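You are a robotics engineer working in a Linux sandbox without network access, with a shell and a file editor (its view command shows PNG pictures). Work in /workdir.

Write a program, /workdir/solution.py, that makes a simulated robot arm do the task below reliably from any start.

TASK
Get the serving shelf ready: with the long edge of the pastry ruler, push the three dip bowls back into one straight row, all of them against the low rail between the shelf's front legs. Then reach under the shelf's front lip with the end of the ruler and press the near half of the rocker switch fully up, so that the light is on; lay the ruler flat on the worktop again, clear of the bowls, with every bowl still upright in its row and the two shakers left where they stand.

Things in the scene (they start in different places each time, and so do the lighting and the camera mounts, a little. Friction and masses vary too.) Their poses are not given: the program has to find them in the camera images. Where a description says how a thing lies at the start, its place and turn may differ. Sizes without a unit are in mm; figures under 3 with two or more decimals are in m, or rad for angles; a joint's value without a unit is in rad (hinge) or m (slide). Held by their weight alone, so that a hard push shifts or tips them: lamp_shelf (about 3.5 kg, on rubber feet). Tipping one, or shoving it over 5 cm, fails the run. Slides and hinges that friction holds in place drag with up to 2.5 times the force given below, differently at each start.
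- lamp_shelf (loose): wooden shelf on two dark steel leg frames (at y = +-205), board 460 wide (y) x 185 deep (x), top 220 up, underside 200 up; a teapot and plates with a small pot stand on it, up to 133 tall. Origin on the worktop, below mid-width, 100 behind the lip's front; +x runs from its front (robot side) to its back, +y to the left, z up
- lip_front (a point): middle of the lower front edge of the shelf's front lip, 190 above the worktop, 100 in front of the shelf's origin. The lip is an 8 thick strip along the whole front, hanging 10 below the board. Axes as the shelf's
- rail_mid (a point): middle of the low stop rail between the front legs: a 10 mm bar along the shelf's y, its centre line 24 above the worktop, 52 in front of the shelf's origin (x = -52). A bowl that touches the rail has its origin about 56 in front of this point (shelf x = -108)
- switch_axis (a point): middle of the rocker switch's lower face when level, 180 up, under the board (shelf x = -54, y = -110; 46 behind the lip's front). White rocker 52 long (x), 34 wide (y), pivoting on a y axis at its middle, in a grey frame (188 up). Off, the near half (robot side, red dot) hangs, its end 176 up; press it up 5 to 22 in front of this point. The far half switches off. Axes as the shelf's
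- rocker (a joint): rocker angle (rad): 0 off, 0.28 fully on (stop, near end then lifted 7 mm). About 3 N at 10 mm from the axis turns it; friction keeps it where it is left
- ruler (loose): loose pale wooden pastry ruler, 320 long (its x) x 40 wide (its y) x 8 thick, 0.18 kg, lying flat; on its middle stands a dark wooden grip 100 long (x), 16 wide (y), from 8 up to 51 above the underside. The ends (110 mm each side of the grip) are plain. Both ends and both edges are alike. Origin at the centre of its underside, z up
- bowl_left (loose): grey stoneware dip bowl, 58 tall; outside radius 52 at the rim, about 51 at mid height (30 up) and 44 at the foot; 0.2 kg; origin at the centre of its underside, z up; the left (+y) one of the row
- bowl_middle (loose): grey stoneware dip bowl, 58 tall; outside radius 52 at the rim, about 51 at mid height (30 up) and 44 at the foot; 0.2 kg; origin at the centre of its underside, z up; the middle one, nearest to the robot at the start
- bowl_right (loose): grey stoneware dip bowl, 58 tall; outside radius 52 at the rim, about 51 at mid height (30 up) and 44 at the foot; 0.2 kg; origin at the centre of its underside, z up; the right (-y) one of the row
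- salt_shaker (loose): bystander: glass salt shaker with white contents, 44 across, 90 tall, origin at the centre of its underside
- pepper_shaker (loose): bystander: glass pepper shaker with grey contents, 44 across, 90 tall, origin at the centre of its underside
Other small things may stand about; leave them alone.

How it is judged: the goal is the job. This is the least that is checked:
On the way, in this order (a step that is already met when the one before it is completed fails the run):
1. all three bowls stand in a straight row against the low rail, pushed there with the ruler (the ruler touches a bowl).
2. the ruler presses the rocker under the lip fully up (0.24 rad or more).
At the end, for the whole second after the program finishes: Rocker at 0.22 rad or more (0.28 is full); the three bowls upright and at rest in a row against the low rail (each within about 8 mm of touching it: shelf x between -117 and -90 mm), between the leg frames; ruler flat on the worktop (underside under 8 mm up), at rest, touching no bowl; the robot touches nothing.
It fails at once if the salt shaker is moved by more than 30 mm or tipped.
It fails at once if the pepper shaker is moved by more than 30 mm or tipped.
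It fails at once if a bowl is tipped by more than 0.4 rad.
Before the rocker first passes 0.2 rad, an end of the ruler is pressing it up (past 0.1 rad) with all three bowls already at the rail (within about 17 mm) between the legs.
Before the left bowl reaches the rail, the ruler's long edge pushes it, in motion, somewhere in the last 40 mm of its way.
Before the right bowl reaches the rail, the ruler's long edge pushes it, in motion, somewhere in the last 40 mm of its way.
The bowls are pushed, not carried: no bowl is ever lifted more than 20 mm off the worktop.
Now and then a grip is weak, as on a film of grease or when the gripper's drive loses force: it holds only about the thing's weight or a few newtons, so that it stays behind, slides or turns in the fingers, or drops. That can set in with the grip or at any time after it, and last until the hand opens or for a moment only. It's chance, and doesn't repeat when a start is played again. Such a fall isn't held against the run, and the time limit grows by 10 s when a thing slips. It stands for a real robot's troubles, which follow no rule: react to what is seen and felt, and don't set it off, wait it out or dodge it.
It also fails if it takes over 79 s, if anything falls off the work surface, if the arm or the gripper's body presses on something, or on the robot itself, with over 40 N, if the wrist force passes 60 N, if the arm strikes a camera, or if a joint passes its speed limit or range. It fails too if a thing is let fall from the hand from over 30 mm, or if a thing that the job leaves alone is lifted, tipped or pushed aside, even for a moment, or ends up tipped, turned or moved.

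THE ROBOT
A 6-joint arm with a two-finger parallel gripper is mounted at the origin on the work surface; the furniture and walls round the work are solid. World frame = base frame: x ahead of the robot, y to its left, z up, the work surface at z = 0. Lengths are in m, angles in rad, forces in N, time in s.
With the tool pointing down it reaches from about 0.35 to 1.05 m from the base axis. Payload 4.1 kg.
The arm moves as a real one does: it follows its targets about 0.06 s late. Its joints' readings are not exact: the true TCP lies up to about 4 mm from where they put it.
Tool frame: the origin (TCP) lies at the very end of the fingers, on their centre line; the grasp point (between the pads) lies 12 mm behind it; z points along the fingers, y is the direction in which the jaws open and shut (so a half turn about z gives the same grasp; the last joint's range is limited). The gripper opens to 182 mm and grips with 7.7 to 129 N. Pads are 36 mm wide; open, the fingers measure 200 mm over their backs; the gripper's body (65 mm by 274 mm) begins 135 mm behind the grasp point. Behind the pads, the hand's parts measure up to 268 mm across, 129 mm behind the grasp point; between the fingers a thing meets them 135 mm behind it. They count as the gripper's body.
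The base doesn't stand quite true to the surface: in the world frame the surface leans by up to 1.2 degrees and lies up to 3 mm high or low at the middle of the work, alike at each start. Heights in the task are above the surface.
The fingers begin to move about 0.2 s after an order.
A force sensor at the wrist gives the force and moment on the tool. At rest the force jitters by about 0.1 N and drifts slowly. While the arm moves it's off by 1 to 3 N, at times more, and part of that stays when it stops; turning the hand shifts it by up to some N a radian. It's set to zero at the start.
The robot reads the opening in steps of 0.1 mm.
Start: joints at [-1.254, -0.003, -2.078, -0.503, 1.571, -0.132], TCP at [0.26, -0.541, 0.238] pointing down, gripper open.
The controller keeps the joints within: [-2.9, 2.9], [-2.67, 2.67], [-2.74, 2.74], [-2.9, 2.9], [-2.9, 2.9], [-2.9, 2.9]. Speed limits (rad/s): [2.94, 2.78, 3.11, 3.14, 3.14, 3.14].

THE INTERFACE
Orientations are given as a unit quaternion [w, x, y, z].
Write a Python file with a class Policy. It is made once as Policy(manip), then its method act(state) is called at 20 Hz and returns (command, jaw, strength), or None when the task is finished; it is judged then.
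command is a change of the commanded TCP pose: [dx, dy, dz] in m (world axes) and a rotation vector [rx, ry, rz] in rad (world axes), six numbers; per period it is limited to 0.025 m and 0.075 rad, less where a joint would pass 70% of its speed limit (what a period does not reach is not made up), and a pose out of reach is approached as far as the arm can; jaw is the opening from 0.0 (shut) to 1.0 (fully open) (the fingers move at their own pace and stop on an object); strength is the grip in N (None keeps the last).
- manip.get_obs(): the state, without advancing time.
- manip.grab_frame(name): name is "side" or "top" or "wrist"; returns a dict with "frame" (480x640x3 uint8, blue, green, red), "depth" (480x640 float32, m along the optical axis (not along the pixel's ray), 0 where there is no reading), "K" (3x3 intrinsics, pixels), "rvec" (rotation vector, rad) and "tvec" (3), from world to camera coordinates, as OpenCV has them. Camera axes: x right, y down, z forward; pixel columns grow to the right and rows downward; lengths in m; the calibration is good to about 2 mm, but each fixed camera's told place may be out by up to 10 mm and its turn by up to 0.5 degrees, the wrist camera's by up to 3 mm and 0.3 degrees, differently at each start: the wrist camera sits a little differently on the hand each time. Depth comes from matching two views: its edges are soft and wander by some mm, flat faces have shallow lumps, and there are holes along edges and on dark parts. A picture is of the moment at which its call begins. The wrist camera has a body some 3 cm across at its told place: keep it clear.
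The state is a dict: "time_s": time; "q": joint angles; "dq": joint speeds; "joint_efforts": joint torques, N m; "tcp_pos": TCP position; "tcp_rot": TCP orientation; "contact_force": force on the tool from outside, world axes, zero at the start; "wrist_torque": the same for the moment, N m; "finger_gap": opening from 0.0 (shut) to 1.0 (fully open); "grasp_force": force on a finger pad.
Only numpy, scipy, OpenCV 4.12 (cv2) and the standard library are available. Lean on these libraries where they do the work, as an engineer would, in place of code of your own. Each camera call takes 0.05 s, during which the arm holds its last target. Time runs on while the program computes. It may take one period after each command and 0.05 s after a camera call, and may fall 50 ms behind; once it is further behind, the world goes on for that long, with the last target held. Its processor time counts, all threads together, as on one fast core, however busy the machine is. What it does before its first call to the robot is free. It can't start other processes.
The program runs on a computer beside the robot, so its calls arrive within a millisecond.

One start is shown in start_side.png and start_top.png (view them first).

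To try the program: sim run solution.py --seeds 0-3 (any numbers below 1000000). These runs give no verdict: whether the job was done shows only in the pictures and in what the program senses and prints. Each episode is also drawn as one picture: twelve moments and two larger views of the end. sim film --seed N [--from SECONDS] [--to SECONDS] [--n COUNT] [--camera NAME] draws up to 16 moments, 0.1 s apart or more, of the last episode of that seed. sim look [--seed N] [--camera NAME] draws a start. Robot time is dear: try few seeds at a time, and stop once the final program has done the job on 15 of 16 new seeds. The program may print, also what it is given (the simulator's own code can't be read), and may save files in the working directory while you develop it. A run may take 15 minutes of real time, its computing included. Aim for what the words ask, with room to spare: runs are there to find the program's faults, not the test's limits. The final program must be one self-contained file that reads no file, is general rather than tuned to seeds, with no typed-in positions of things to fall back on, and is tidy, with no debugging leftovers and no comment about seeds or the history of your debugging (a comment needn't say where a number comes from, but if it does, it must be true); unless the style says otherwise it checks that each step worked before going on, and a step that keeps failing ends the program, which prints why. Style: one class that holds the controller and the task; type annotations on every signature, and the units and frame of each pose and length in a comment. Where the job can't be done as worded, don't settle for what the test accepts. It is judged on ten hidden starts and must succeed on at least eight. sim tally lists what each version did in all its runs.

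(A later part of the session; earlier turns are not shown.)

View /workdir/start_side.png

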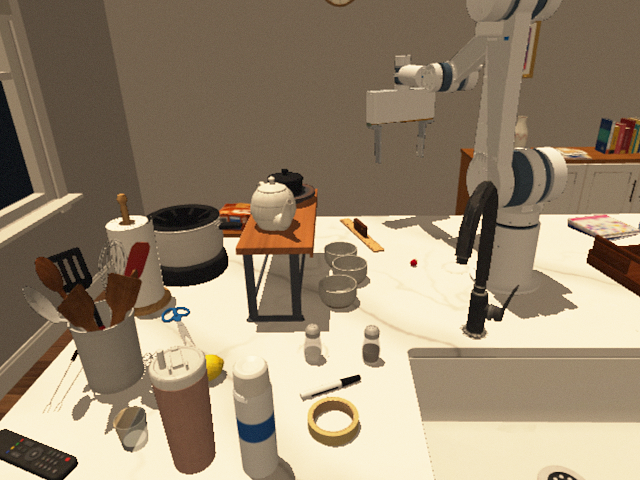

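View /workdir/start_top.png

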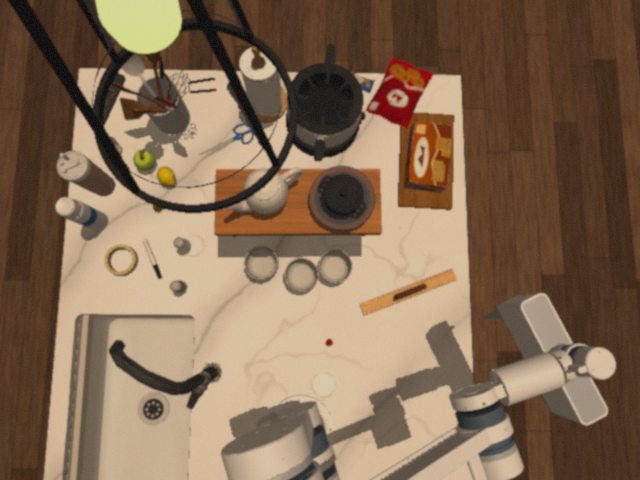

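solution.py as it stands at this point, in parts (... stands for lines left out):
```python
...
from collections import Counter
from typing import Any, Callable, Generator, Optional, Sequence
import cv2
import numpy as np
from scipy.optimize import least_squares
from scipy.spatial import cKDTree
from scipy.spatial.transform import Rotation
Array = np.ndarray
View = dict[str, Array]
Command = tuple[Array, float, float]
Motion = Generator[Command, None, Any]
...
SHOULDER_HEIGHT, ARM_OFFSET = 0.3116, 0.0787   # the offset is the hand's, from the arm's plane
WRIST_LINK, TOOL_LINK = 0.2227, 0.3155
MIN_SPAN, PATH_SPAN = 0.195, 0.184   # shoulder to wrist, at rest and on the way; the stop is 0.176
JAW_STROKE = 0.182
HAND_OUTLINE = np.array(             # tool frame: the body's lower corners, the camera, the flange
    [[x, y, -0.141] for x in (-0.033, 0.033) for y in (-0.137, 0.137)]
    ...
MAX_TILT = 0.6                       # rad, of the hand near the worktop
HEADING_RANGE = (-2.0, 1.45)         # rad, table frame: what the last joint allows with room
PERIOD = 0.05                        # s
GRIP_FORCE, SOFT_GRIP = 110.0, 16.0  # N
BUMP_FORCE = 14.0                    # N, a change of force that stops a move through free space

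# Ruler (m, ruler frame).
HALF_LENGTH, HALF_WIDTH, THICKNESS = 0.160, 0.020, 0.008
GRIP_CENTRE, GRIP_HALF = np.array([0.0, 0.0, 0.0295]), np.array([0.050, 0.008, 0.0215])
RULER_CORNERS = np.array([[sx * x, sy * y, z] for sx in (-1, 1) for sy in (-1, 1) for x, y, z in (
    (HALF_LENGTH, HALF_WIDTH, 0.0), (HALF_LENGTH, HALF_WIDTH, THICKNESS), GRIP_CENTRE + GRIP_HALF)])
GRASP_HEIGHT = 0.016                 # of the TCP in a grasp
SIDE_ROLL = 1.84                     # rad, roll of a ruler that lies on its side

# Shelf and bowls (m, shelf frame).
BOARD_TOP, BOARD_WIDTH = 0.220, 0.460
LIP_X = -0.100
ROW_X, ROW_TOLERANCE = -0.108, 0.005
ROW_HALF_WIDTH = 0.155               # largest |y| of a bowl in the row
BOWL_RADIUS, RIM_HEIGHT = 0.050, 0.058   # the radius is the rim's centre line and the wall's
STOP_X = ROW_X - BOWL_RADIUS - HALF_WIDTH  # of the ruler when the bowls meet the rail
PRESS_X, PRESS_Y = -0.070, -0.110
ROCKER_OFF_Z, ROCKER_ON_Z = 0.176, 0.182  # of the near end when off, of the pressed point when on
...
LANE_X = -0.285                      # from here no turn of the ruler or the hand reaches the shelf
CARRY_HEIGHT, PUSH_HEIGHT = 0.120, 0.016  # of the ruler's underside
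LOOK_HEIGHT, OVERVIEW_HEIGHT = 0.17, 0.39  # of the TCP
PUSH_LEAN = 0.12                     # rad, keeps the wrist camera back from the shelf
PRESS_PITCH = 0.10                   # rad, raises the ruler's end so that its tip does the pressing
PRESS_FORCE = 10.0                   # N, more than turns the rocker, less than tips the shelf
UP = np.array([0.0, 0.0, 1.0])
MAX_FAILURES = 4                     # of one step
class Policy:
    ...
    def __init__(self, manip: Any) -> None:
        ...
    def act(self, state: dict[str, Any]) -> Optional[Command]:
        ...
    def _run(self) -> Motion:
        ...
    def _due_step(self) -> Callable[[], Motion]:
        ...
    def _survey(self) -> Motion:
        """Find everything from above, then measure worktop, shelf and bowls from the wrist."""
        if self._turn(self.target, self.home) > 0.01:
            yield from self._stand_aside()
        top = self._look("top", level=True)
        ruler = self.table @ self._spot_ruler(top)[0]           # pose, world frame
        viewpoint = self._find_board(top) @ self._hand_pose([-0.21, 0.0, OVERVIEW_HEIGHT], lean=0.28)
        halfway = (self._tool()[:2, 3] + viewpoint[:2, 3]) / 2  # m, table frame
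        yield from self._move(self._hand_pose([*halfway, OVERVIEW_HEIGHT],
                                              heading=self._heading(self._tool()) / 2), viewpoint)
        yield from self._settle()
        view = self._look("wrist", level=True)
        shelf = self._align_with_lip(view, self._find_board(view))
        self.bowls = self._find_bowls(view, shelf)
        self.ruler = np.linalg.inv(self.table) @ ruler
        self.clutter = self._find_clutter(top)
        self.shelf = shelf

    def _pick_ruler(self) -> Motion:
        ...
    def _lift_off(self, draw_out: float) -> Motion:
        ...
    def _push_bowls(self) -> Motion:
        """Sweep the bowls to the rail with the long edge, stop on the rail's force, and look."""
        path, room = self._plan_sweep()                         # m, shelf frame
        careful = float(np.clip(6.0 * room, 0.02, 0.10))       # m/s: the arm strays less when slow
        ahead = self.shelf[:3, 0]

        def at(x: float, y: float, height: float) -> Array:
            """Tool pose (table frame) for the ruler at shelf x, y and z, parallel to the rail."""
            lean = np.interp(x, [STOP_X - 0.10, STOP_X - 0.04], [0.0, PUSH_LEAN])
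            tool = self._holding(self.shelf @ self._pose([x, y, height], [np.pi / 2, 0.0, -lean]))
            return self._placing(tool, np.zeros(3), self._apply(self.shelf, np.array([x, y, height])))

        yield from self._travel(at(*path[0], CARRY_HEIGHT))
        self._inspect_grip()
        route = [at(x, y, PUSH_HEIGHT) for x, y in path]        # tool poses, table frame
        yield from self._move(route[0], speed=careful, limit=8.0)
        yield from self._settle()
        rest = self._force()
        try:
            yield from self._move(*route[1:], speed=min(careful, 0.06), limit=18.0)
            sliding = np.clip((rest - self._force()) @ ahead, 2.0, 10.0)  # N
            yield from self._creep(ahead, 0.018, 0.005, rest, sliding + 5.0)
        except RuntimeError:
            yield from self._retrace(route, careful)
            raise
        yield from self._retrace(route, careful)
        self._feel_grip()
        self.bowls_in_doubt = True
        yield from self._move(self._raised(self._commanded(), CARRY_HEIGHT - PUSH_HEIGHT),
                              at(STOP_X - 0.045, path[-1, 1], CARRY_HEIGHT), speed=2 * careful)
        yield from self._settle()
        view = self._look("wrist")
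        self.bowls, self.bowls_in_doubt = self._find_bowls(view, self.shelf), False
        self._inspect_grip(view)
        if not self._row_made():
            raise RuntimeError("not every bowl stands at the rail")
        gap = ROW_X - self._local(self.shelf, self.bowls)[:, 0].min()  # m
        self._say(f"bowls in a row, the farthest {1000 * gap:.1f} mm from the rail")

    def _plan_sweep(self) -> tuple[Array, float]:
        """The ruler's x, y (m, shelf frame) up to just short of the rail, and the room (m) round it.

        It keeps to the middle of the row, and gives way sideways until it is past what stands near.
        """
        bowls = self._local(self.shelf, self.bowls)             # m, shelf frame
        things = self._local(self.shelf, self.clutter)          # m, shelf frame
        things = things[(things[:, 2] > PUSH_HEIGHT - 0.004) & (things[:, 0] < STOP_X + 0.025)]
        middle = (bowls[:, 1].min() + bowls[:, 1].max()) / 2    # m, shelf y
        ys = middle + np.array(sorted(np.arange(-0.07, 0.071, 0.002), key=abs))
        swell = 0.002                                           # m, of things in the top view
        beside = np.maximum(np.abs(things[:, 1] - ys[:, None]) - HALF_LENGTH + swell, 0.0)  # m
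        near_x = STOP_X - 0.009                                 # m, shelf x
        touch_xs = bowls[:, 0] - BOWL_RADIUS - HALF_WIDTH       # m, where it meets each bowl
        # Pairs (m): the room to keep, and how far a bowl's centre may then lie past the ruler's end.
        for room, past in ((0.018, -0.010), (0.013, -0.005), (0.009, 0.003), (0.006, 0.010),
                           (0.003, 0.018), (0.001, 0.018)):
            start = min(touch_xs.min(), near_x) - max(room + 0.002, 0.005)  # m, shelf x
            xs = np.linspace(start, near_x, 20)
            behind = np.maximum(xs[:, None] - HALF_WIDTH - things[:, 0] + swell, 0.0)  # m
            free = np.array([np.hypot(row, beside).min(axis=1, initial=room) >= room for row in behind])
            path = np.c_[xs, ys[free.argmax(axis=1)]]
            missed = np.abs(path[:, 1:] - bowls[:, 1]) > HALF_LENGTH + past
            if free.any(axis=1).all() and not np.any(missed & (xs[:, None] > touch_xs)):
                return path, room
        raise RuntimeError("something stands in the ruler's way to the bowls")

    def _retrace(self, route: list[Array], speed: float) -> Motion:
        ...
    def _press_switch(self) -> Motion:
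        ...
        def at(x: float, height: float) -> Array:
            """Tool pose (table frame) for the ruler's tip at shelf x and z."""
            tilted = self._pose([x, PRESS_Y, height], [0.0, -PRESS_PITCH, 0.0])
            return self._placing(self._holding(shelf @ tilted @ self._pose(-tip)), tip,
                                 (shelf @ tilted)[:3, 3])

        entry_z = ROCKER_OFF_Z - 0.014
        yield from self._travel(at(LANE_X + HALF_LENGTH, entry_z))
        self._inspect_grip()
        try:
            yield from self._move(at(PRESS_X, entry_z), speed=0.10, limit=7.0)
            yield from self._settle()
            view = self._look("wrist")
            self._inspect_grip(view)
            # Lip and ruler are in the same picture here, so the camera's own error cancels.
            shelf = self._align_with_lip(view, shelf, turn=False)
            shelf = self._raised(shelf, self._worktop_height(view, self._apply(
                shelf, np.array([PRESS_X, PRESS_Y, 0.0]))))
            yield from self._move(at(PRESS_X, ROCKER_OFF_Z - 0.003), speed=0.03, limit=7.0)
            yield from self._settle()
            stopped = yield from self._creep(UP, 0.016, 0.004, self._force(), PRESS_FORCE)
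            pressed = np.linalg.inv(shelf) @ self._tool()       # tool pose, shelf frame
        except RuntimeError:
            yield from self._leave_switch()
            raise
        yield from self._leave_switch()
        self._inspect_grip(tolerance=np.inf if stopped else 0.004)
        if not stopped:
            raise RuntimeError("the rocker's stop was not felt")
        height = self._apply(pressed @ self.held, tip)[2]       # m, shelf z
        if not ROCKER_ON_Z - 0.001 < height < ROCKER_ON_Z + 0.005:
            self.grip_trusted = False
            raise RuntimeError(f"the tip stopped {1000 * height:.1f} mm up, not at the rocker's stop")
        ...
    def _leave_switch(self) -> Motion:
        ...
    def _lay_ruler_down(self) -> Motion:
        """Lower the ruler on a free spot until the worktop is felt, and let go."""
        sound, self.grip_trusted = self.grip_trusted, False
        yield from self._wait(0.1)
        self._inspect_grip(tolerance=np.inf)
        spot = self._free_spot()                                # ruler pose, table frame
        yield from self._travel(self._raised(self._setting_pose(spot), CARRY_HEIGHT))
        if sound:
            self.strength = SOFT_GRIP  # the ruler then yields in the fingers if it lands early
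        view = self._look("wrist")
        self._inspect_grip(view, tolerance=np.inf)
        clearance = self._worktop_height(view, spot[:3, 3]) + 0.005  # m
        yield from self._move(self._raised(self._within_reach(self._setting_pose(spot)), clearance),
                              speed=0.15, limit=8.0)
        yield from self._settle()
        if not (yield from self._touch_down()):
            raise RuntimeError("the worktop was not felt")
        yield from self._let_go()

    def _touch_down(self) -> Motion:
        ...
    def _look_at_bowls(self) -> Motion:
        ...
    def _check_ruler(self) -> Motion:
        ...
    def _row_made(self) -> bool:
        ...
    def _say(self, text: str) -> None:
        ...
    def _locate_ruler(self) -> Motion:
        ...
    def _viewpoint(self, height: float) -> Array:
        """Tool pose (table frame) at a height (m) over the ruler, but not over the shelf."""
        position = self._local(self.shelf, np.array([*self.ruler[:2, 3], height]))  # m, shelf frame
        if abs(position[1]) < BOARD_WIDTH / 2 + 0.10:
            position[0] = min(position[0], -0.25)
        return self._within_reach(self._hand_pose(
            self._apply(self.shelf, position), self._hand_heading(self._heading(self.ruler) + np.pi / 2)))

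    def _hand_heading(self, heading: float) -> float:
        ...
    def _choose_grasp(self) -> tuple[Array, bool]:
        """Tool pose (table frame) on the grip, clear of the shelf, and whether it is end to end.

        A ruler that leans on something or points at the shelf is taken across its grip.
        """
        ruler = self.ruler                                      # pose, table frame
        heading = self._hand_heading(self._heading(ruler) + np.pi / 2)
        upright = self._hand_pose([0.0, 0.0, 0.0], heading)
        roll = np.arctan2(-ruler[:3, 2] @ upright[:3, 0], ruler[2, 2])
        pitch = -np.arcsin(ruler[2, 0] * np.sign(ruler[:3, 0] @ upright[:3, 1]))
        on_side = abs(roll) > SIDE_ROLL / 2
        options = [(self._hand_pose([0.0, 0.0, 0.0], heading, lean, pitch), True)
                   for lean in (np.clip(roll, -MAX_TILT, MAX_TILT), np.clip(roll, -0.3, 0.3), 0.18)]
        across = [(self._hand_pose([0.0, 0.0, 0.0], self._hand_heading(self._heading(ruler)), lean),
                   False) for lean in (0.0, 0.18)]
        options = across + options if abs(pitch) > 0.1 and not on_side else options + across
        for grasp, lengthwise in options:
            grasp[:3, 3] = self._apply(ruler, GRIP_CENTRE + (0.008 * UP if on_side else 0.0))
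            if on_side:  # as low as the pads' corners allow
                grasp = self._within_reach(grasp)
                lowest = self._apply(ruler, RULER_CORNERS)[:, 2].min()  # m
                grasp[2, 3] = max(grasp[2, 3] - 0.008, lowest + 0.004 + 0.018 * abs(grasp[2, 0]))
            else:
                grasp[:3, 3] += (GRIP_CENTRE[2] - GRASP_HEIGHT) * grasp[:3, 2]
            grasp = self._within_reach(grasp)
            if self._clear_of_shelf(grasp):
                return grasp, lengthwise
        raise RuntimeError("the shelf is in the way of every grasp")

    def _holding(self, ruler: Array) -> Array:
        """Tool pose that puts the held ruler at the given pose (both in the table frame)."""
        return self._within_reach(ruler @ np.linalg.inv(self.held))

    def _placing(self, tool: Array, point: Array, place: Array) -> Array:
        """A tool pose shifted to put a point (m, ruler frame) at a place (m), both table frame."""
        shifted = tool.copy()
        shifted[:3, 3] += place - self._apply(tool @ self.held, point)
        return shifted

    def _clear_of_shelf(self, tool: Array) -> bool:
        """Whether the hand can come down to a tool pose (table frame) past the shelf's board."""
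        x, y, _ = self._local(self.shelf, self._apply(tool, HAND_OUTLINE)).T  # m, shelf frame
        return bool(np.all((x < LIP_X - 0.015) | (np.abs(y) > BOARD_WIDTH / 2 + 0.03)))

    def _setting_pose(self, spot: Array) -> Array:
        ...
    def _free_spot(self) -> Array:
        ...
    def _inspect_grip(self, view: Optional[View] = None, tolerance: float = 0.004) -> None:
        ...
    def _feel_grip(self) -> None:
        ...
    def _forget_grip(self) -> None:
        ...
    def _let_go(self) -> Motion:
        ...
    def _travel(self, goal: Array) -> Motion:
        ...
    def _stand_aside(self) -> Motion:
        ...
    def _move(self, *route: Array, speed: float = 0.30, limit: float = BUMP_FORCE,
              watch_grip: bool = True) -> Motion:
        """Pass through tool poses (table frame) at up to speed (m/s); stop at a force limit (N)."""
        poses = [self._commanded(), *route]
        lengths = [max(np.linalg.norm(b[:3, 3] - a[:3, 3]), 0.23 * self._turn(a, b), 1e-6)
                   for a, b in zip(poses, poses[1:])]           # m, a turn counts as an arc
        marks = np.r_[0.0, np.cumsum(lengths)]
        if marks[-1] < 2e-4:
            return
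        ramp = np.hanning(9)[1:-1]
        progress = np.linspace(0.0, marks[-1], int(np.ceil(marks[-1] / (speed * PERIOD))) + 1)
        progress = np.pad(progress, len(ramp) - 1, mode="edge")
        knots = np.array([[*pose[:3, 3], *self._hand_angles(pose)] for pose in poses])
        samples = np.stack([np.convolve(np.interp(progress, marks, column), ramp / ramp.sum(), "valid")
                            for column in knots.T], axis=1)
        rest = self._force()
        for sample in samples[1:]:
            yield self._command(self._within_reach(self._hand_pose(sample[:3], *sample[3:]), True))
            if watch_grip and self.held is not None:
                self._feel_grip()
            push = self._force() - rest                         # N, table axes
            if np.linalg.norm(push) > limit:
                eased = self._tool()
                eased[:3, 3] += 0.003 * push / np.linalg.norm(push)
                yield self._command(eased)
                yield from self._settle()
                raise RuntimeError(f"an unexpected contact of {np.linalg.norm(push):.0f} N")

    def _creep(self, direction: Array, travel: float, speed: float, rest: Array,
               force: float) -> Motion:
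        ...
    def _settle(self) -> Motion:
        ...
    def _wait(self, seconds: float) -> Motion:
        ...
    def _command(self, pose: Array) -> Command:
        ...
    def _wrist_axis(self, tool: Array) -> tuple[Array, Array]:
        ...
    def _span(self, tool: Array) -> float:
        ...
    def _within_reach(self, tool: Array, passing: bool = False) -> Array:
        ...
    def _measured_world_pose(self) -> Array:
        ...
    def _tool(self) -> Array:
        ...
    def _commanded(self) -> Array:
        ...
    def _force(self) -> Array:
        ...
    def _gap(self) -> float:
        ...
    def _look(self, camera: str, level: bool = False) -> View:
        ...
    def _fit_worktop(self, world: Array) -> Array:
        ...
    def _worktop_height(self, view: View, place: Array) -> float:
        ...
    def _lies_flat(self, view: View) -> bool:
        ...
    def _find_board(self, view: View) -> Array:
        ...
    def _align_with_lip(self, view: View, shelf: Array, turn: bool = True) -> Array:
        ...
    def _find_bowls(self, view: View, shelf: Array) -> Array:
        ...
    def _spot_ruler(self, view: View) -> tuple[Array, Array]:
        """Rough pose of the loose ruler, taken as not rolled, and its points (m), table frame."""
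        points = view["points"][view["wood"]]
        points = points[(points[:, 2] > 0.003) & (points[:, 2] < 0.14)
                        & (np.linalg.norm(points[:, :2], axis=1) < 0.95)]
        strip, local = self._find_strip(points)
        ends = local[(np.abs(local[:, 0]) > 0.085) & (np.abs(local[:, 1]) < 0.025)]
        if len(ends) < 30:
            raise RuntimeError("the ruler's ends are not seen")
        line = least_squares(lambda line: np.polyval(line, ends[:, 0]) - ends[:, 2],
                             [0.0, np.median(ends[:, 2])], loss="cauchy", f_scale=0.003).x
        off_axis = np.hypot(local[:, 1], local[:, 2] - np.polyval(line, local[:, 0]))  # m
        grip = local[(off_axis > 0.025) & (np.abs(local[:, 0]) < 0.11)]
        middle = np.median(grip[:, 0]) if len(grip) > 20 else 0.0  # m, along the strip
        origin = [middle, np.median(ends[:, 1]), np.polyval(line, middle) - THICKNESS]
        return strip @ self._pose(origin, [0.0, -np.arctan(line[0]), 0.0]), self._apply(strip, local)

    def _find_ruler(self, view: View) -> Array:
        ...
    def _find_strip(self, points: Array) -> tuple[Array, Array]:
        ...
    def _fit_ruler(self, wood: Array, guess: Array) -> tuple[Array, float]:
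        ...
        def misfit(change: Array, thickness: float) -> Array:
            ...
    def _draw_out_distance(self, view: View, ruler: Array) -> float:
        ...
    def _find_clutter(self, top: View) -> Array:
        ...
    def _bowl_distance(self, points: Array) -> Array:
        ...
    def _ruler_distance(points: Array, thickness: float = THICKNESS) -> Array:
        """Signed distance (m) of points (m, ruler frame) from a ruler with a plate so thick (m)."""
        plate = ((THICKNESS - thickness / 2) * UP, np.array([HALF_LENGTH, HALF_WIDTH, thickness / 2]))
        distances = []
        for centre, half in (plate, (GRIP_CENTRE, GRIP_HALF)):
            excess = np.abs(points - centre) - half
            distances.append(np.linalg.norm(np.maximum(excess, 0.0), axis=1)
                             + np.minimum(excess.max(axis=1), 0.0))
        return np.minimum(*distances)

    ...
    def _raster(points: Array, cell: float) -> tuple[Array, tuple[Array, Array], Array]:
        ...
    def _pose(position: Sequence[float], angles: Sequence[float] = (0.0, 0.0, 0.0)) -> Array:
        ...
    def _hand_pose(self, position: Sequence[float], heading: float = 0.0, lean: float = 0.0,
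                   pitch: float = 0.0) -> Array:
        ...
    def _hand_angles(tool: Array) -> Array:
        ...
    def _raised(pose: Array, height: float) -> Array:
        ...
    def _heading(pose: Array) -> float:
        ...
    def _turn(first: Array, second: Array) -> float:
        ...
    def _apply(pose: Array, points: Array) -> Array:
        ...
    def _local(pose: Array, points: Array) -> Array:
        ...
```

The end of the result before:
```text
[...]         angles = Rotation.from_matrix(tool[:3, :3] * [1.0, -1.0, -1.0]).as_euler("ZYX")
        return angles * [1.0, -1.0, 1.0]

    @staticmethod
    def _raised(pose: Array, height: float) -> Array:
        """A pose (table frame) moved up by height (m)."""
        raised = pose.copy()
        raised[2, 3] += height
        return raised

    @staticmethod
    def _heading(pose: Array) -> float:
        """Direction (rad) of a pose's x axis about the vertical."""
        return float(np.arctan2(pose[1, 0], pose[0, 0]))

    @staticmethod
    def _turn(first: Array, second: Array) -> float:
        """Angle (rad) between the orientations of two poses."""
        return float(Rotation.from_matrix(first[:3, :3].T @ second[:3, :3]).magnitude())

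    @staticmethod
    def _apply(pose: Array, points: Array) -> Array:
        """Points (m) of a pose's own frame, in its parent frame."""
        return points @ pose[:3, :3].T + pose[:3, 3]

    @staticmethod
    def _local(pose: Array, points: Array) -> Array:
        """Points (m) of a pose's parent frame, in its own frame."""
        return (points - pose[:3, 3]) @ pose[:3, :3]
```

```bash
cd /workdir; python3 - <<'E'
s=open('solution.py').read()
def rep(a,b,n=1):
    global s
    assert s.count(a)==n,(s.count(a),a)
    s=s.replace(a,b)
rep('''RULER_CORNERS = np.array([[sx * x, sy * y, z] for sx in (-1, 1) for sy in (-1, 1) for x, y, z in (
    (HALF_LENGTH, HALF_WIDTH, 0.0), (HALF_LENGTH, HALF_WIDTH, THICKNESS), GRIP_CENTRE + GRIP_HALF)])
''','''RULER_CORNERS = np.array([
    [sx * x, sy * y, z] for sx in (-1, 1) for sy in (-1, 1)
    for x, y, z in ((HALF_LENGTH, HALF_WIDTH, 0.0), (HALF_LENGTH, HALF_WIDTH, THICKNESS),
                    GRIP_CENTRE + GRIP_HALF)])
''')
rep('''        viewpoint = self._find_board(top) @ self._hand_pose([-0.21, 0.0, OVERVIEW_HEIGHT], lean=0.28)
''','''        in_front = self._hand_pose([-0.21, 0.0, OVERVIEW_HEIGHT], lean=0.28)  # shelf frame
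        viewpoint = self._find_board(top) @ in_front            # tool pose, table frame
''')
rep("0.02, 0.10))       # m/s","0.02, 0.10))        # m/s")
rep('''            tool = self._holding(self.shelf @ self._pose([x, y, height], [np.pi / 2, 0.0, -lean]))
            return self._placing(tool, np.zeros(3), self._apply(self.shelf, np.array([x, y, height])))
''','''            ruler = self.shelf @ self._pose([x, y, height], [np.pi / 2, 0.0, -lean])
            return self._holding(ruler, np.zeros(3))
''')
rep('''            tilted = self._pose([x, PRESS_Y, height], [0.0, -PRESS_PITCH, 0.0])
            return self._placing(self._holding(shelf @ tilted @ self._pose(-tip)), tip,
                                 (shelf @ tilted)[:3, 3])
''','''            tilted = self._pose([x, PRESS_Y, height], [0.0, -PRESS_PITCH, 0.0])
            return self._holding(shelf @ tilted @ self._pose(-tip), tip)
''')
i=s.index("    def _holding");j=s.index("    def _clear_of_shelf")
s=s[:i]+'''    def _holding(self, ruler: Array, point: Array) -> Array:
        """Tool pose that puts the held ruler at a pose (both in the table frame).

        If the hand has to lean to get there, it does so about a point (m, ruler frame).
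        """
        tool = self._within_reach(ruler @ np.linalg.inv(self.held))
        tool[:3, 3] += self._apply(ruler, point) - self._apply(tool @ self.held, point)
        return tool

'''+s[j:]
rep("The ruler's x, y (m, shelf frame) up to just short of the rail, and the room (m) round it.","The ruler's x, y (m, shelf frame) until it nears the rail, and the room (m) round it.")
rep("the room to keep, and how far a bowl's centre may then lie past the ruler's end.","the room to keep, and how far a bowl's centre may lie past the ruler's end.")
rep('''.min(axis=1, initial=room) >= room for row in behind])''','''.min(axis=1, initial=room) >= room
                             for row in behind])''')
rep('''        plate = ((THICKNESS - thickness / 2) * UP, np.array([HALF_LENGTH, HALF_WIDTH, thickness / 2]))
''','''        plate = ((THICKNESS - thickness / 2) * UP,
                 np.array([HALF_LENGTH, HALF_WIDTH, thickness / 2]))
''')
rep('''        return strip @ self._pose(origin, [0.0, -np.arctan(line[0]), 0.0]), self._apply(strip, local)
''','''        rough = strip @ self._pose(origin, [0.0, -np.arctan(line[0]), 0.0])
        return rough, self._apply(strip, local)
''')
rep('''f"the tip stopped {1000 * height:.1f} mm up, not at the rocker's stop"''','''f"the tip stopped at {1000 * height:.1f} mm, not at the stop"''')
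rep('''        return self._within_reach(self._hand_pose(
            self._apply(self.shelf, position), self._hand_heading(self._heading(self.ruler) + np.pi / 2)))
''','''        heading = self._hand_heading(self._heading(self.ruler) + np.pi / 2)
        return self._within_reach(self._hand_pose(self._apply(self.shelf, position), heading))
''')
rep('''        options = [(self._hand_pose([0.0, 0.0, 0.0], heading, lean, pitch), True)
                   for lean in (np.clip(roll, -MAX_TILT, MAX_TILT), np.clip(roll, -0.3, 0.3), 0.18)]
        across = [(self._hand_pose([0.0, 0.0, 0.0], self._hand_heading(self._heading(ruler)), lean),
                   False) for lean in (0.0, 0.18)]
        options = across + options if abs(pitch) > 0.1 and not on_side else options + across
''','''        leans = np.clip(roll, -MAX_TILT, MAX_TILT), np.clip(roll, -0.3, 0.3), 0.18
        along = [(self._hand_pose(np.zeros(3), heading, lean, pitch), True) for lean in leans]
        turned = self._hand_heading(self._heading(ruler))
        across = [(self._hand_pose(np.zeros(3), turned, lean), False) for lean in (0.0, 0.18)]
        options = across + along if abs(pitch) > 0.1 and not on_side else along + across
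''')
rep('''        yield from self._move(self._raised(self._within_reach(self._setting_pose(spot)), clearance),
                              speed=0.15, limit=8.0)
''','''        above = self._raised(self._within_reach(self._setting_pose(spot)), clearance)
        yield from self._move(above, speed=0.15, limit=8.0)
''')
rep('''        ramp = np.hanning(9)[1:-1]
''','''        ramp = np.hanning(9)[1:-1] / np.hanning(9).sum()
''')
rep("ramp / ramp.sum(), ","ramp, ")
open('solution.py','w').write(s)
E
awk 'length>100' solution.py; sed -n '/def _press_switch/,/def _worktop_height/p' solution.py
```

```text
        near = world[(np.abs(world[:, 2]) < 0.03) & (np.linalg.norm(world[:, :2], axis=1) < 0.9)][::5]
            shift = least_squares(lambda shift: self._bowl_distance(rims[:, :2] + shift), [0.0, 0.0],
    def _press_switch(self) -> Motion:
        """Slide the ruler's end under the lip and raise it until the rocker meets its stop."""
        shelf = self.shelf                                      # pose, table frame
        tip = np.array([HALF_LENGTH, 0.0, THICKNESS])           # m, ruler frame

        def at(x: float, height: float) -> Array:
            """Tool pose (table frame) for the ruler's tip at shelf x and z."""
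            tilted = self._pose([x, PRESS_Y, height], [0.0, -PRESS_PITCH, 0.0])
            return self._holding(shelf @ tilted @ self._pose(-tip), tip)

        entry_z = ROCKER_OFF_Z - 0.014
        yield from self._travel(at(LANE_X + HALF_LENGTH, entry_z))
        self._inspect_grip()
        try:
            yield from self._move(at(PRESS_X, entry_z), speed=0.10, limit=7.0)
            yield from self._settle()
            view = self._look("wrist")
            self._inspect_grip(view)
            # Lip and ruler are in the same picture here, so the camera's own error cancels.
            shelf = self._align_with_lip(view, shelf, turn=False)
            shelf = self._raised(shelf, self._worktop_height(view, self._apply(
                shelf, np.array([PRESS_X, PRESS_Y, 0.0]))))
            yield from self._move(at(PRESS_X, ROCKER_OFF_Z - 0.003), speed=0.03, limit=7.0)
            yield from self._settle()
            stopped = yield from self._creep(UP, 0.016, 0.004, self._force(), PRESS_FORCE)
            pressed = np.linalg.inv(shelf) @ self._tool()       # tool pose, shelf frame
        except RuntimeError:
            yield from self._leave_switch()
            raise
        yield from self._leave_switch()
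        self._inspect_grip(tolerance=np.inf if stopped else 0.004)
        if not stopped:
            raise RuntimeError("the rocker's stop was not felt")
        height = self._apply(pressed @ self.held, tip)[2]       # m, shelf z
        if not ROCKER_ON_Z - 0.001 < height < ROCKER_ON_Z + 0.005:
            self.grip_trusted = False
            raise RuntimeError(f"the tip stopped at {1000 * height:.1f} mm, not at the stop")
        self.light_on = True
        self._say(f"rocker pressed to its stop, {1000 * height:.1f} mm up")

    def _leave_switch(self) -> Motion:
        """Drop the tip by the wrist alone, then withdraw it from under the lip.

        The other joints stick when they reverse, which would jolt the tip into the rocker.
        """
        pivot, across = self._wrist_axis(self._commanded())     # m and direction, table frame
        nod = np.eye(4)
        nod[:3, :3] = Rotation.from_rotvec(0.04 * across).as_matrix()
        nod[:3, 3] = pivot - nod[:3, :3] @ pivot
        yield from self._move(nod @ self._commanded(), speed=0.06, limit=np.inf, watch_grip=False)
        out = self._commanded()                                 # tool pose, table frame
        out[:3, 3] -= (self._local(self.shelf, out[:3, 3])[0] - LANE_X) * self.shelf[:3, 0]
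        yield from self._move(self._within_reach(out), speed=0.12, watch_grip=False)
        yield from self._settle()

    def _lay_ruler_down(self) -> Motion:
        """Lower the ruler on a free spot until the worktop is felt, and let go."""
        sound, self.grip_trusted = self.grip_trusted, False
        yield from self._wait(0.1)
        self._inspect_grip(tolerance=np.inf)
        spot = self._free_spot()                                # ruler pose, table frame
        yield from self._travel(self._raised(self._setting_pose(spot), CARRY_HEIGHT))
        if sound:
            self.strength = SOFT_GRIP  # the ruler then yields in the fingers if it lands early
        view = self._look("wrist")
        self._inspect_grip(view, tolerance=np.inf)
        clearance = self._worktop_height(view, spot[:3, 3]) + 0.005  # m
        above = self._raised(self._within_reach(self._setting_pose(spot)), clearance)
        yield from self._move(above, speed=0.15, limit=8.0)
        yield from self._settle()
        if not (yield from self._touch_down()):
            raise RuntimeError("the worktop was not felt")
        yield from self._let_go()

    def _touch_down(self) -> Motion:
        """Lower the ruler the last few mm; returns whether the worktop was felt."""
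        return (yield from self._creep(-UP, 0.014, 0.005, self._force(), 2.5))

    def _look_at_bowls(self) -> Motion:
        """Measure the bowls again, with the hand empty."""
        yield from self._travel(self.shelf @ self._hand_pose([-0.25, 0.0, 0.20], lean=0.15))
        self.bowls, self.bowls_in_doubt = self._find_bowls(self._look("wrist"), self.shelf), False

    def _check_ruler(self) -> Motion:
        """See that the ruler lies flat and clear of the bowls; take it up again if not."""
        view = yield from self._locate_ruler()
        room = self._ruler_distance(self._local(self.ruler, self.bowls)).min() - BOWL_RADIUS  # m
        if self._lies_flat(view) and room > 0.015:
            self.finished = True
            return
        yield from self._pick_ruler()
        raise RuntimeError("the ruler did not lie flat and clear of the bowls")

    def _row_made(self) -> bool:
        bowls = self._local(self.shelf, self.bowls)             # m, shelf frame
        return bool(np.all(bowls[:, 0] > ROW_X - ROW_TOLERANCE)
                    and np.all(np.abs(bowls[:, 1]) < ROW_HALF_WIDTH))

    def _say(self, text: str) -> None:
        print(f"{self.state['time_s']:5.1f} s  {text}")

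    # ------------------------------------------------------------------ handling the ruler

    def _locate_ruler(self) -> Motion:
        """Measure the loose ruler's pose from the wrist, squarely above it; returns the view."""
        height = LOOK_HEIGHT
        for _ in range(4):
            viewpoint = self._viewpoint(height)                 # tool pose, table frame
            yield from self._travel(viewpoint)
            view = self._look("wrist")
            try:
                self.ruler = self._find_ruler(view)
            except RuntimeError:
                if height == OVERVIEW_HEIGHT:
                    break
                height = OVERVIEW_HEIGHT
                continue
            height = LOOK_HEIGHT
            better = self._viewpoint(height)
            if (np.linalg.norm(better[:3, 3] - viewpoint[:3, 3]) < 0.05
                    and self._turn(better, viewpoint) < 0.4):
                return view
        yield from self._stand_aside()
        self.ruler = self._spot_ruler(self._look("top"))[0]
        raise RuntimeError("the ruler was not where it was expected")

    def _viewpoint(self, height: float) -> Array:
        """Tool pose (table frame) at a height (m) over the ruler, but not over the shelf."""
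        position = self._local(self.shelf, np.array([*self.ruler[:2, 3], height]))  # m, shelf frame
        if abs(position[1]) < BOARD_WIDTH / 2 + 0.10:
            position[0] = min(position[0], -0.25)
        heading = self._hand_heading(self._heading(self.ruler) + np.pi / 2)
        return self._within_reach(self._hand_pose(self._apply(self.shelf, position), heading))

    def _hand_heading(self, heading: float) -> float:
        """Of a heading (rad, table frame) and its opposite, the nearer that the hand can take."""
        options = [heading + turns * np.pi for turns in range(-2, 3)]
        return min((option for option in options if HEADING_RANGE[0] < option < HEADING_RANGE[1]),
                   key=lambda option: abs(option - self._heading(self._commanded())))

    def _choose_grasp(self) -> tuple[Array, bool]:
        """Tool pose (table frame) on the grip, clear of the shelf, and whether it is end to end.

        A ruler that leans on something or points at the shelf is taken across its grip.
        """
        ruler = self.ruler                                      # pose, table frame
        heading = self._hand_heading(self._heading(ruler) + np.pi / 2)
        upright = self._hand_pose([0.0, 0.0, 0.0], heading)
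        roll = np.arctan2(-ruler[:3, 2] @ upright[:3, 0], ruler[2, 2])
        pitch = -np.arcsin(ruler[2, 0] * np.sign(ruler[:3, 0] @ upright[:3, 1]))
        on_side = abs(roll) > SIDE_ROLL / 2
        leans = np.clip(roll, -MAX_TILT, MAX_TILT), np.clip(roll, -0.3, 0.3), 0.18
        along = [(self._hand_pose(np.zeros(3), heading, lean, pitch), True) for lean in leans]
        turned = self._hand_heading(self._heading(ruler))
        across = [(self._hand_pose(np.zeros(3), turned, lean), False) for lean in (0.0, 0.18)]
        options = across + along if abs(pitch) > 0.1 and not on_side else along + across
        for grasp, lengthwise in options:
            grasp[:3, 3] = self._apply(ruler, GRIP_CENTRE + (0.008 * UP if on_side else 0.0))
            if on_side:  # as low as the pads' corners allow
                grasp = self._within_reach(grasp)
                lowest = self._apply(ruler, RULER_CORNERS)[:, 2].min()  # m
                grasp[2, 3] = max(grasp[2, 3] - 0.008, lowest + 0.004 + 0.018 * abs(grasp[2, 0]))
            else:
                grasp[:3, 3] += (GRIP_CENTRE[2] - GRASP_HEIGHT) * grasp[:3, 2]
            grasp = self._within_reach(grasp)
            if self._clear_of_shelf(grasp):
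                return grasp, lengthwise
        raise RuntimeError("the shelf is in the way of every grasp")

    def _holding(self, ruler: Array, point: Array) -> Array:
        """Tool pose that puts the held ruler at a pose (both in the table frame).

        If the hand has to lean to get there, it does so about a point (m, ruler frame).
        """
        tool = self._within_reach(ruler @ np.linalg.inv(self.held))
        tool[:3, 3] += self._apply(ruler, point) - self._apply(tool @ self.held, point)
        return tool

    def _clear_of_shelf(self, tool: Array) -> bool:
        """Whether the hand can come down to a tool pose (table frame) past the shelf's board."""
        x, y, _ = self._local(self.shelf, self._apply(tool, HAND_OUTLINE)).T  # m, shelf frame
        return bool(np.all((x < LIP_X - 0.015) | (np.abs(y) > BOARD_WIDTH / 2 + 0.03)))

    def _setting_pose(self, spot: Array) -> Array:
        """Tool pose that rests the ruler on a spot (table frame), as flat as the hand allows."""
        tool = spot @ np.linalg.inv(self.held)
        axis = np.cross(tool[:3, 2], -UP)
        excess = np.arccos(np.clip(-tool[2, 2], -1.0, 1.0)) - MAX_TILT  # rad
        if excess > 0:
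            righting = Rotation.from_rotvec(excess * axis / np.linalg.norm(axis))
            tool[:3, :3] = righting.as_matrix() @ tool[:3, :3]
        return self._raised(tool, -self._apply(tool @ self.held, RULER_CORNERS)[:, 2].min())

    def _free_spot(self) -> Array:
        """Nearest ruler pose (table frame) parallel to the shelf, in reach, with room round it."""
        obstacles = cKDTree(self.clutter[:, :2])
        axis = np.linspace([-0.15, 0.0, 0.0], [0.15, 0.0, 0.0], 16)  # m, ruler frame
        spots = [self.shelf @ self._pose([x, y, 0.0], [np.pi / 2, 0.0, 0.0])
                 for x in np.arange(-0.26, -0.37, -0.02) for y in np.arange(-0.42, 0.11, 0.02)]
        here = self._tool()[:2, 3]                              # m, table frame
        second_best = None
        for spot in sorted(spots, key=lambda pose: np.linalg.norm(pose[:2, 3] - here)):
            line = self._apply(spot, axis)[:, :2]               # m, table frame
            if self._bowl_distance(line).min() < 0.065 or obstacles.query(line)[0].min() < 0.055:
                continue
            tool = self._setting_pose(spot)                     # pose, table frame
            if not self._clear_of_shelf(tool):
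                continue
            if self._span(tool) > MIN_SPAN:
                return spot
            second_best = spot  # the hand must lean there, least so at the farthest
        if second_best is None:
            raise RuntimeError("there is no free spot for the ruler")
        return second_best

    def _inspect_grip(self, view: Optional[View] = None, tolerance: float = 0.004) -> None:
        """Measure the ruler in the hand; fail if it is gone or has moved by over tolerance (m)."""
        self._feel_grip()
        if self.held_width < GRIP_HALF[0]:
            return  # held across, most of it is out of the camera's sight
        view = self._look("wrist") if view is None else view
        expected, wood = view["tool"] @ self.held, view["points"][view["wood"]]  # table frame
        near = self._ruler_distance(self._local(expected, wood)) < 0.04
        on_shelf = (self._local(self.shelf, wood)[:, 0] > LIP_X - 0.005) & (wood[:, 2] > 0.18)
        seen, share = self._fit_ruler(wood[near & ~on_shelf], expected)
        if share < 0.5:
            self.grip_trusted = False
            if tolerance < np.inf:
                raise RuntimeError("the ruler is not seen where it was in the hand")
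            return
        before, self.held = self.held, np.linalg.inv(view["tool"]) @ seen
        if np.linalg.norm(self._apply(self.held, GRIP_CENTRE)) > 0.035:
            self._forget_grip()
            raise RuntimeError("the ruler is no longer between the pads")
        shift = np.linalg.norm(self._apply(self.held, RULER_CORNERS)
                               - self._apply(before, RULER_CORNERS), axis=1).max()  # m
        if shift > tolerance:
            self.grip_trusted = False
            raise RuntimeError(f"the ruler slipped by {1000 * shift:.0f} mm")

    def _feel_grip(self) -> None:
        """Fail if the fingers have lost the ruler, or their force on a ruler that is in use."""
        if self._gap() < self.held_width - 0.006:
            self._forget_grip()
            raise RuntimeError("the ruler dropped")
        if self.grip_trusted and self.state["grasp_force"] < 0.7 * self.strength:
            self.grip_trusted = False
            raise RuntimeError("the grip lost its force")

    def _forget_grip(self) -> None:
        self.ruler = self._tool() @ self.held
        self.held, self.grip_trusted = None, False
        if self._bowl_distance(self.ruler[None, :3, 3])[0] < 0.25:
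            self.bowls_in_doubt = True

    def _let_go(self) -> Motion:
        if self.held is not None:
            self._forget_grip()
        self.opening = max(self.opening, min(self._gap() + 0.045, 0.126))
        yield from self._wait(0.45)

    # ------------------------------------------------------------------ controller

    def _travel(self, goal: Array) -> Motion:
        """Go to a tool pose (table frame): up, back to the lane, along it and forward again."""
        if self.held is None:
            if self.opening < self.held_width:
                yield from self._let_go()
            rise = LOOK_HEIGHT - self._commanded()[2, 3]        # m
        else:
            ruler = np.linalg.inv(self.shelf) @ self._commanded() @ self.held  # pose, shelf frame
            x, y, z = self._apply(ruler, RULER_CORNERS).T       # m, shelf frame
            under = (x > LIP_X - 0.01) & (np.abs(y) < BOARD_WIDTH / 2 + 0.02)
            rise = min(CARRY_HEIGHT - ruler[2, 3], ROCKER_OFF_Z - 0.02 - z[under].max(initial=0.0))
        lifted = self._raised(self._commanded(), max(rise, 0.0))
        yield from self._move(lifted)
        if self.held is None:
            self.opening = JAW_STROKE
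        route = []
        if np.linalg.norm((goal - lifted)[:2, 3]) > 0.06 or self._turn(lifted, goal) > 0.3:
            for pose in (lifted.copy(), goal.copy()):
                beyond = self._local(self.shelf, pose[:3, 3])[0] - LANE_X  # m
                pose[:3, 3] -= max(beyond, 0.0) * self.shelf[:3, 0]
                route.append(self._within_reach(pose))
        yield from self._move(*route, goal)
        yield from self._settle()

    def _stand_aside(self) -> Motion:
        """Take the empty hand to where it began, out of the top camera's way."""
        now, home = self._commanded(), np.linalg.inv(self.table) @ self.home  # table frame
        yield from self._move(self._raised(now, OVERVIEW_HEIGHT - now[2, 3]),
                              self._raised(home, OVERVIEW_HEIGHT - home[2, 3]), home)
        yield from self._settle()

    def _move(self, *route: Array, speed: float = 0.30, limit: float = BUMP_FORCE,
              watch_grip: bool = True) -> Motion:
        """Pass through tool poses (table frame) at up to speed (m/s); stop at a force limit (N)."""
        poses = [self._commanded(), *route]
        lengths = [max(np.linalg.norm(b[:3, 3] - a[:3, 3]), 0.23 * self._turn(a, b), 1e-6)
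                   for a, b in zip(poses, poses[1:])]           # m, a turn counts as an arc
        marks = np.r_[0.0, np.cumsum(lengths)]
        if marks[-1] < 2e-4:
            return
        ramp = np.hanning(9)[1:-1] / np.hanning(9).sum()
        progress = np.linspace(0.0, marks[-1], int(np.ceil(marks[-1] / (speed * PERIOD))) + 1)
        progress = np.pad(progress, len(ramp) - 1, mode="edge")
        knots = np.array([[*pose[:3, 3], *self._hand_angles(pose)] for pose in poses])
        samples = np.stack([np.convolve(np.interp(progress, marks, column), ramp, "valid")
                            for column in knots.T], axis=1)
        rest = self._force()
        for sample in samples[1:]:
            yield self._command(self._within_reach(self._hand_pose(sample[:3], *sample[3:]), True))
            if watch_grip and self.held is not None:
                self._feel_grip()
            push = self._force() - rest                         # N, table axes
            if np.linalg.norm(push) > limit:
                eased = self._tool()
                eased[:3, 3] += 0.003 * push / np.linalg.norm(push)
                yield self._command(eased)
                yield from self._settle()
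                raise RuntimeError(f"an unexpected contact of {np.linalg.norm(push):.0f} N")

    def _creep(self, direction: Array, travel: float, speed: float, rest: Array,
               force: float) -> Motion:
        """Advance along a direction (table frame) by up to travel (m) at speed (m/s).

        Returns whether the opposing force, counted from the reading rest, reached force (N).
        """
        for _ in range(round(travel / (speed * PERIOD))):
            pose = self._commanded()
            pose[:3, 3] += speed * PERIOD * direction
            yield self._command(pose)
            self._feel_grip()
            if (rest - self._force()) @ direction > force:
                return True
        return False

    def _settle(self) -> Motion:
        """Let the arm catch up, and take over its pose if it cannot."""
        for _ in range(3):
            yield from self._wait(0.2)
            reached = self._measured_world_pose()
            if (np.linalg.norm(reached[:3, 3] - self.target[:3, 3]) < 0.003
                    and self._turn(reached, self.target) < 0.012):
                return
        self.target = reached

    def _wait(self, seconds: float) -> Motion:
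        for _ in range(round(seconds / PERIOD)):
            yield self._command(self._commanded())

    def _command(self, pose: Array) -> Command:
        """The command that takes the target to a tool pose (table frame), or as far as allowed."""
        goal = self.table @ pose                                # world frame
        shift = goal[:3, 3] - self.target[:3, 3]                # m, world axes
        turn = Rotation.from_matrix(goal[:3, :3] @ self.target[:3, :3].T).as_rotvec()
        excess = max(1.0, np.linalg.norm(shift) / 0.025, np.linalg.norm(turn) / 0.075)
        target = self._pose(self.target[:3, 3] + shift / excess)
        target[:3, :3] = Rotation.from_rotvec(turn / excess).as_matrix() @ self.target[:3, :3]
        self.target = target
        return np.r_[shift, turn] / excess, self.opening / JAW_STROKE, self.strength

    def _wrist_axis(self, tool: Array) -> tuple[Array, Array]:
        """Point (m) and direction of the wrist's pitch axis for a tool pose, all table frame."""
        tool = self.table @ tool
        hub = tool[:3, 3] - TOOL_LINK * tool[:3, 2]             # m, world frame
        bearing = np.arctan2(hub[1], hub[0]) - np.arcsin(
            min(1.0, ARM_OFFSET / np.hypot(hub[0], hub[1])))
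        across = np.array([-np.sin(bearing), np.cos(bearing), 0.0])
        link = np.cross(tool[:3, 2], across)
        wrist = hub - WRIST_LINK * link / np.linalg.norm(link) - ARM_OFFSET * across
        return self._local(self.table, wrist), across @ self.table[:3, :3]

    def _span(self, tool: Array) -> float:
        """Distance (m) from shoulder to wrist for a tool pose (table frame)."""
        wrist = self._apply(self.table, self._wrist_axis(tool)[0])  # m, world frame
        return float(np.linalg.norm(wrist - SHOULDER_HEIGHT * UP))

    def _within_reach(self, tool: Array, passing: bool = False) -> Array:
        """A tool pose (table frame), leaned about the TCP just enough to spare the elbow's stop.

        A pose that is only passed leans in the arm's plane, any other about an axis of the tool.
        """
        axis = self._wrist_axis(tool)[1] @ tool[:3, :3]         # direction, tool frame
        if not passing:
            axis = np.sign(axis) * ([0, 1, 0] if abs(axis[1]) > 0.5 else [1, 0, 0])
        leaned = tool.copy()
        for angle in np.arange(0.0, 0.7, 0.005):
            leaned[:3, :3] = tool[:3, :3] @ Rotation.from_rotvec(angle * axis).as_matrix()
            if self._span(leaned) >= (PATH_SPAN if passing else MIN_SPAN):
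                return leaned
        raise RuntimeError("a pose lies too close to the robot's base")

    def _measured_world_pose(self) -> Array:
        """Measured tool pose, world frame."""
        pose = self._pose(self.state["tcp_pos"])
        pose[:3, :3] = Rotation.from_quat(self.state["tcp_rot"], scalar_first=True).as_matrix()
        return pose

    def _tool(self) -> Array:
        """Measured tool pose, table frame."""
        return np.linalg.inv(self.table) @ self._measured_world_pose()

    def _commanded(self) -> Array:
        """Commanded tool pose, table frame."""
        return np.linalg.inv(self.table) @ self.target

    def _force(self) -> Array:
        """Force on the tool, N, table axes."""
        return self.state["contact_force"] @ self.table[:3, :3]

    def _gap(self) -> float:
        """Measured opening, m."""
        return self.state["finger_gap"] * JAW_STROKE

    # ------------------------------------------------------------------ vision

    def _look(self, camera: str, level: bool = False) -> View:
        """Take a picture, first levelling the table frame on it if asked to.

        The view holds its points (m, table frame), which of them have the colour of wood, and the
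        tool pose (table frame) at that moment.
        """
        shot = self.manip.grab_frame(camera)
        stride = 2 if camera == "wrist" else 1
        depth, lens = cv2.medianBlur(shot["depth"], 3)[::stride, ::stride], shot["K"]
        valid = depth > 0
        rows, columns = np.nonzero(valid)
        rays = np.c_[stride * columns, stride * rows, np.ones(len(rows))] @ np.linalg.inv(lens).T
        turn = cv2.Rodrigues(np.asarray(shot["rvec"], float))[0]
        world = (rays * depth[valid][:, None] - np.ravel(shot["tvec"])) @ turn
        if level:
            self.table = self._fit_worktop(world)
        points = self._local(self.table, world)
        colours = cv2.blur(shot["frame"], (3, 3))[::stride, ::stride][valid] + np.float32(4.0)
        warmth = np.log(colours[:, 2] / colours[:, 0])
        # The grey robot is the white reference: the worktop can be overexposed.
        if camera == "wrist":
            robot = depth[valid] < 0.16
        else:
            robot = (points[:, 2] > 0.25) & (points[:, 2] < 0.8) & (points[:, 0] < 0.35)
        wood = warmth > np.median(warmth[robot]) + 0.28
        return {"points": points, "wood": wood, "tool": self._tool()}

    def _fit_worktop(self, world: Array) -> Array:
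        """Table pose (world frame) from the points (m, world frame) of a picture."""
        near = world[(np.abs(world[:, 2]) < 0.03) & (np.linalg.norm(world[:, :2], axis=1) < 0.9)][::5]
        if len(near) < 500:
            raise RuntimeError("the worktop is not seen")
        terms, inliers = np.c_[near[:, :2], np.ones(len(near))], np.ones(len(near), bool)
        for band in (0.010, 0.006, 0.004, 0.003, 0.002, 0.002, 0.002):  # m
            plane = np.linalg.lstsq(terms[inliers], near[inliers, 2], rcond=None)[0]
            inliers = np.abs(terms @ plane - near[:, 2]) < band
        return self._pose([0.0, 0.0, plane[2]], [0.0, -plane[0], plane[1]])

    def _worktop_height(self, view: View, place: Array) -> float:
```

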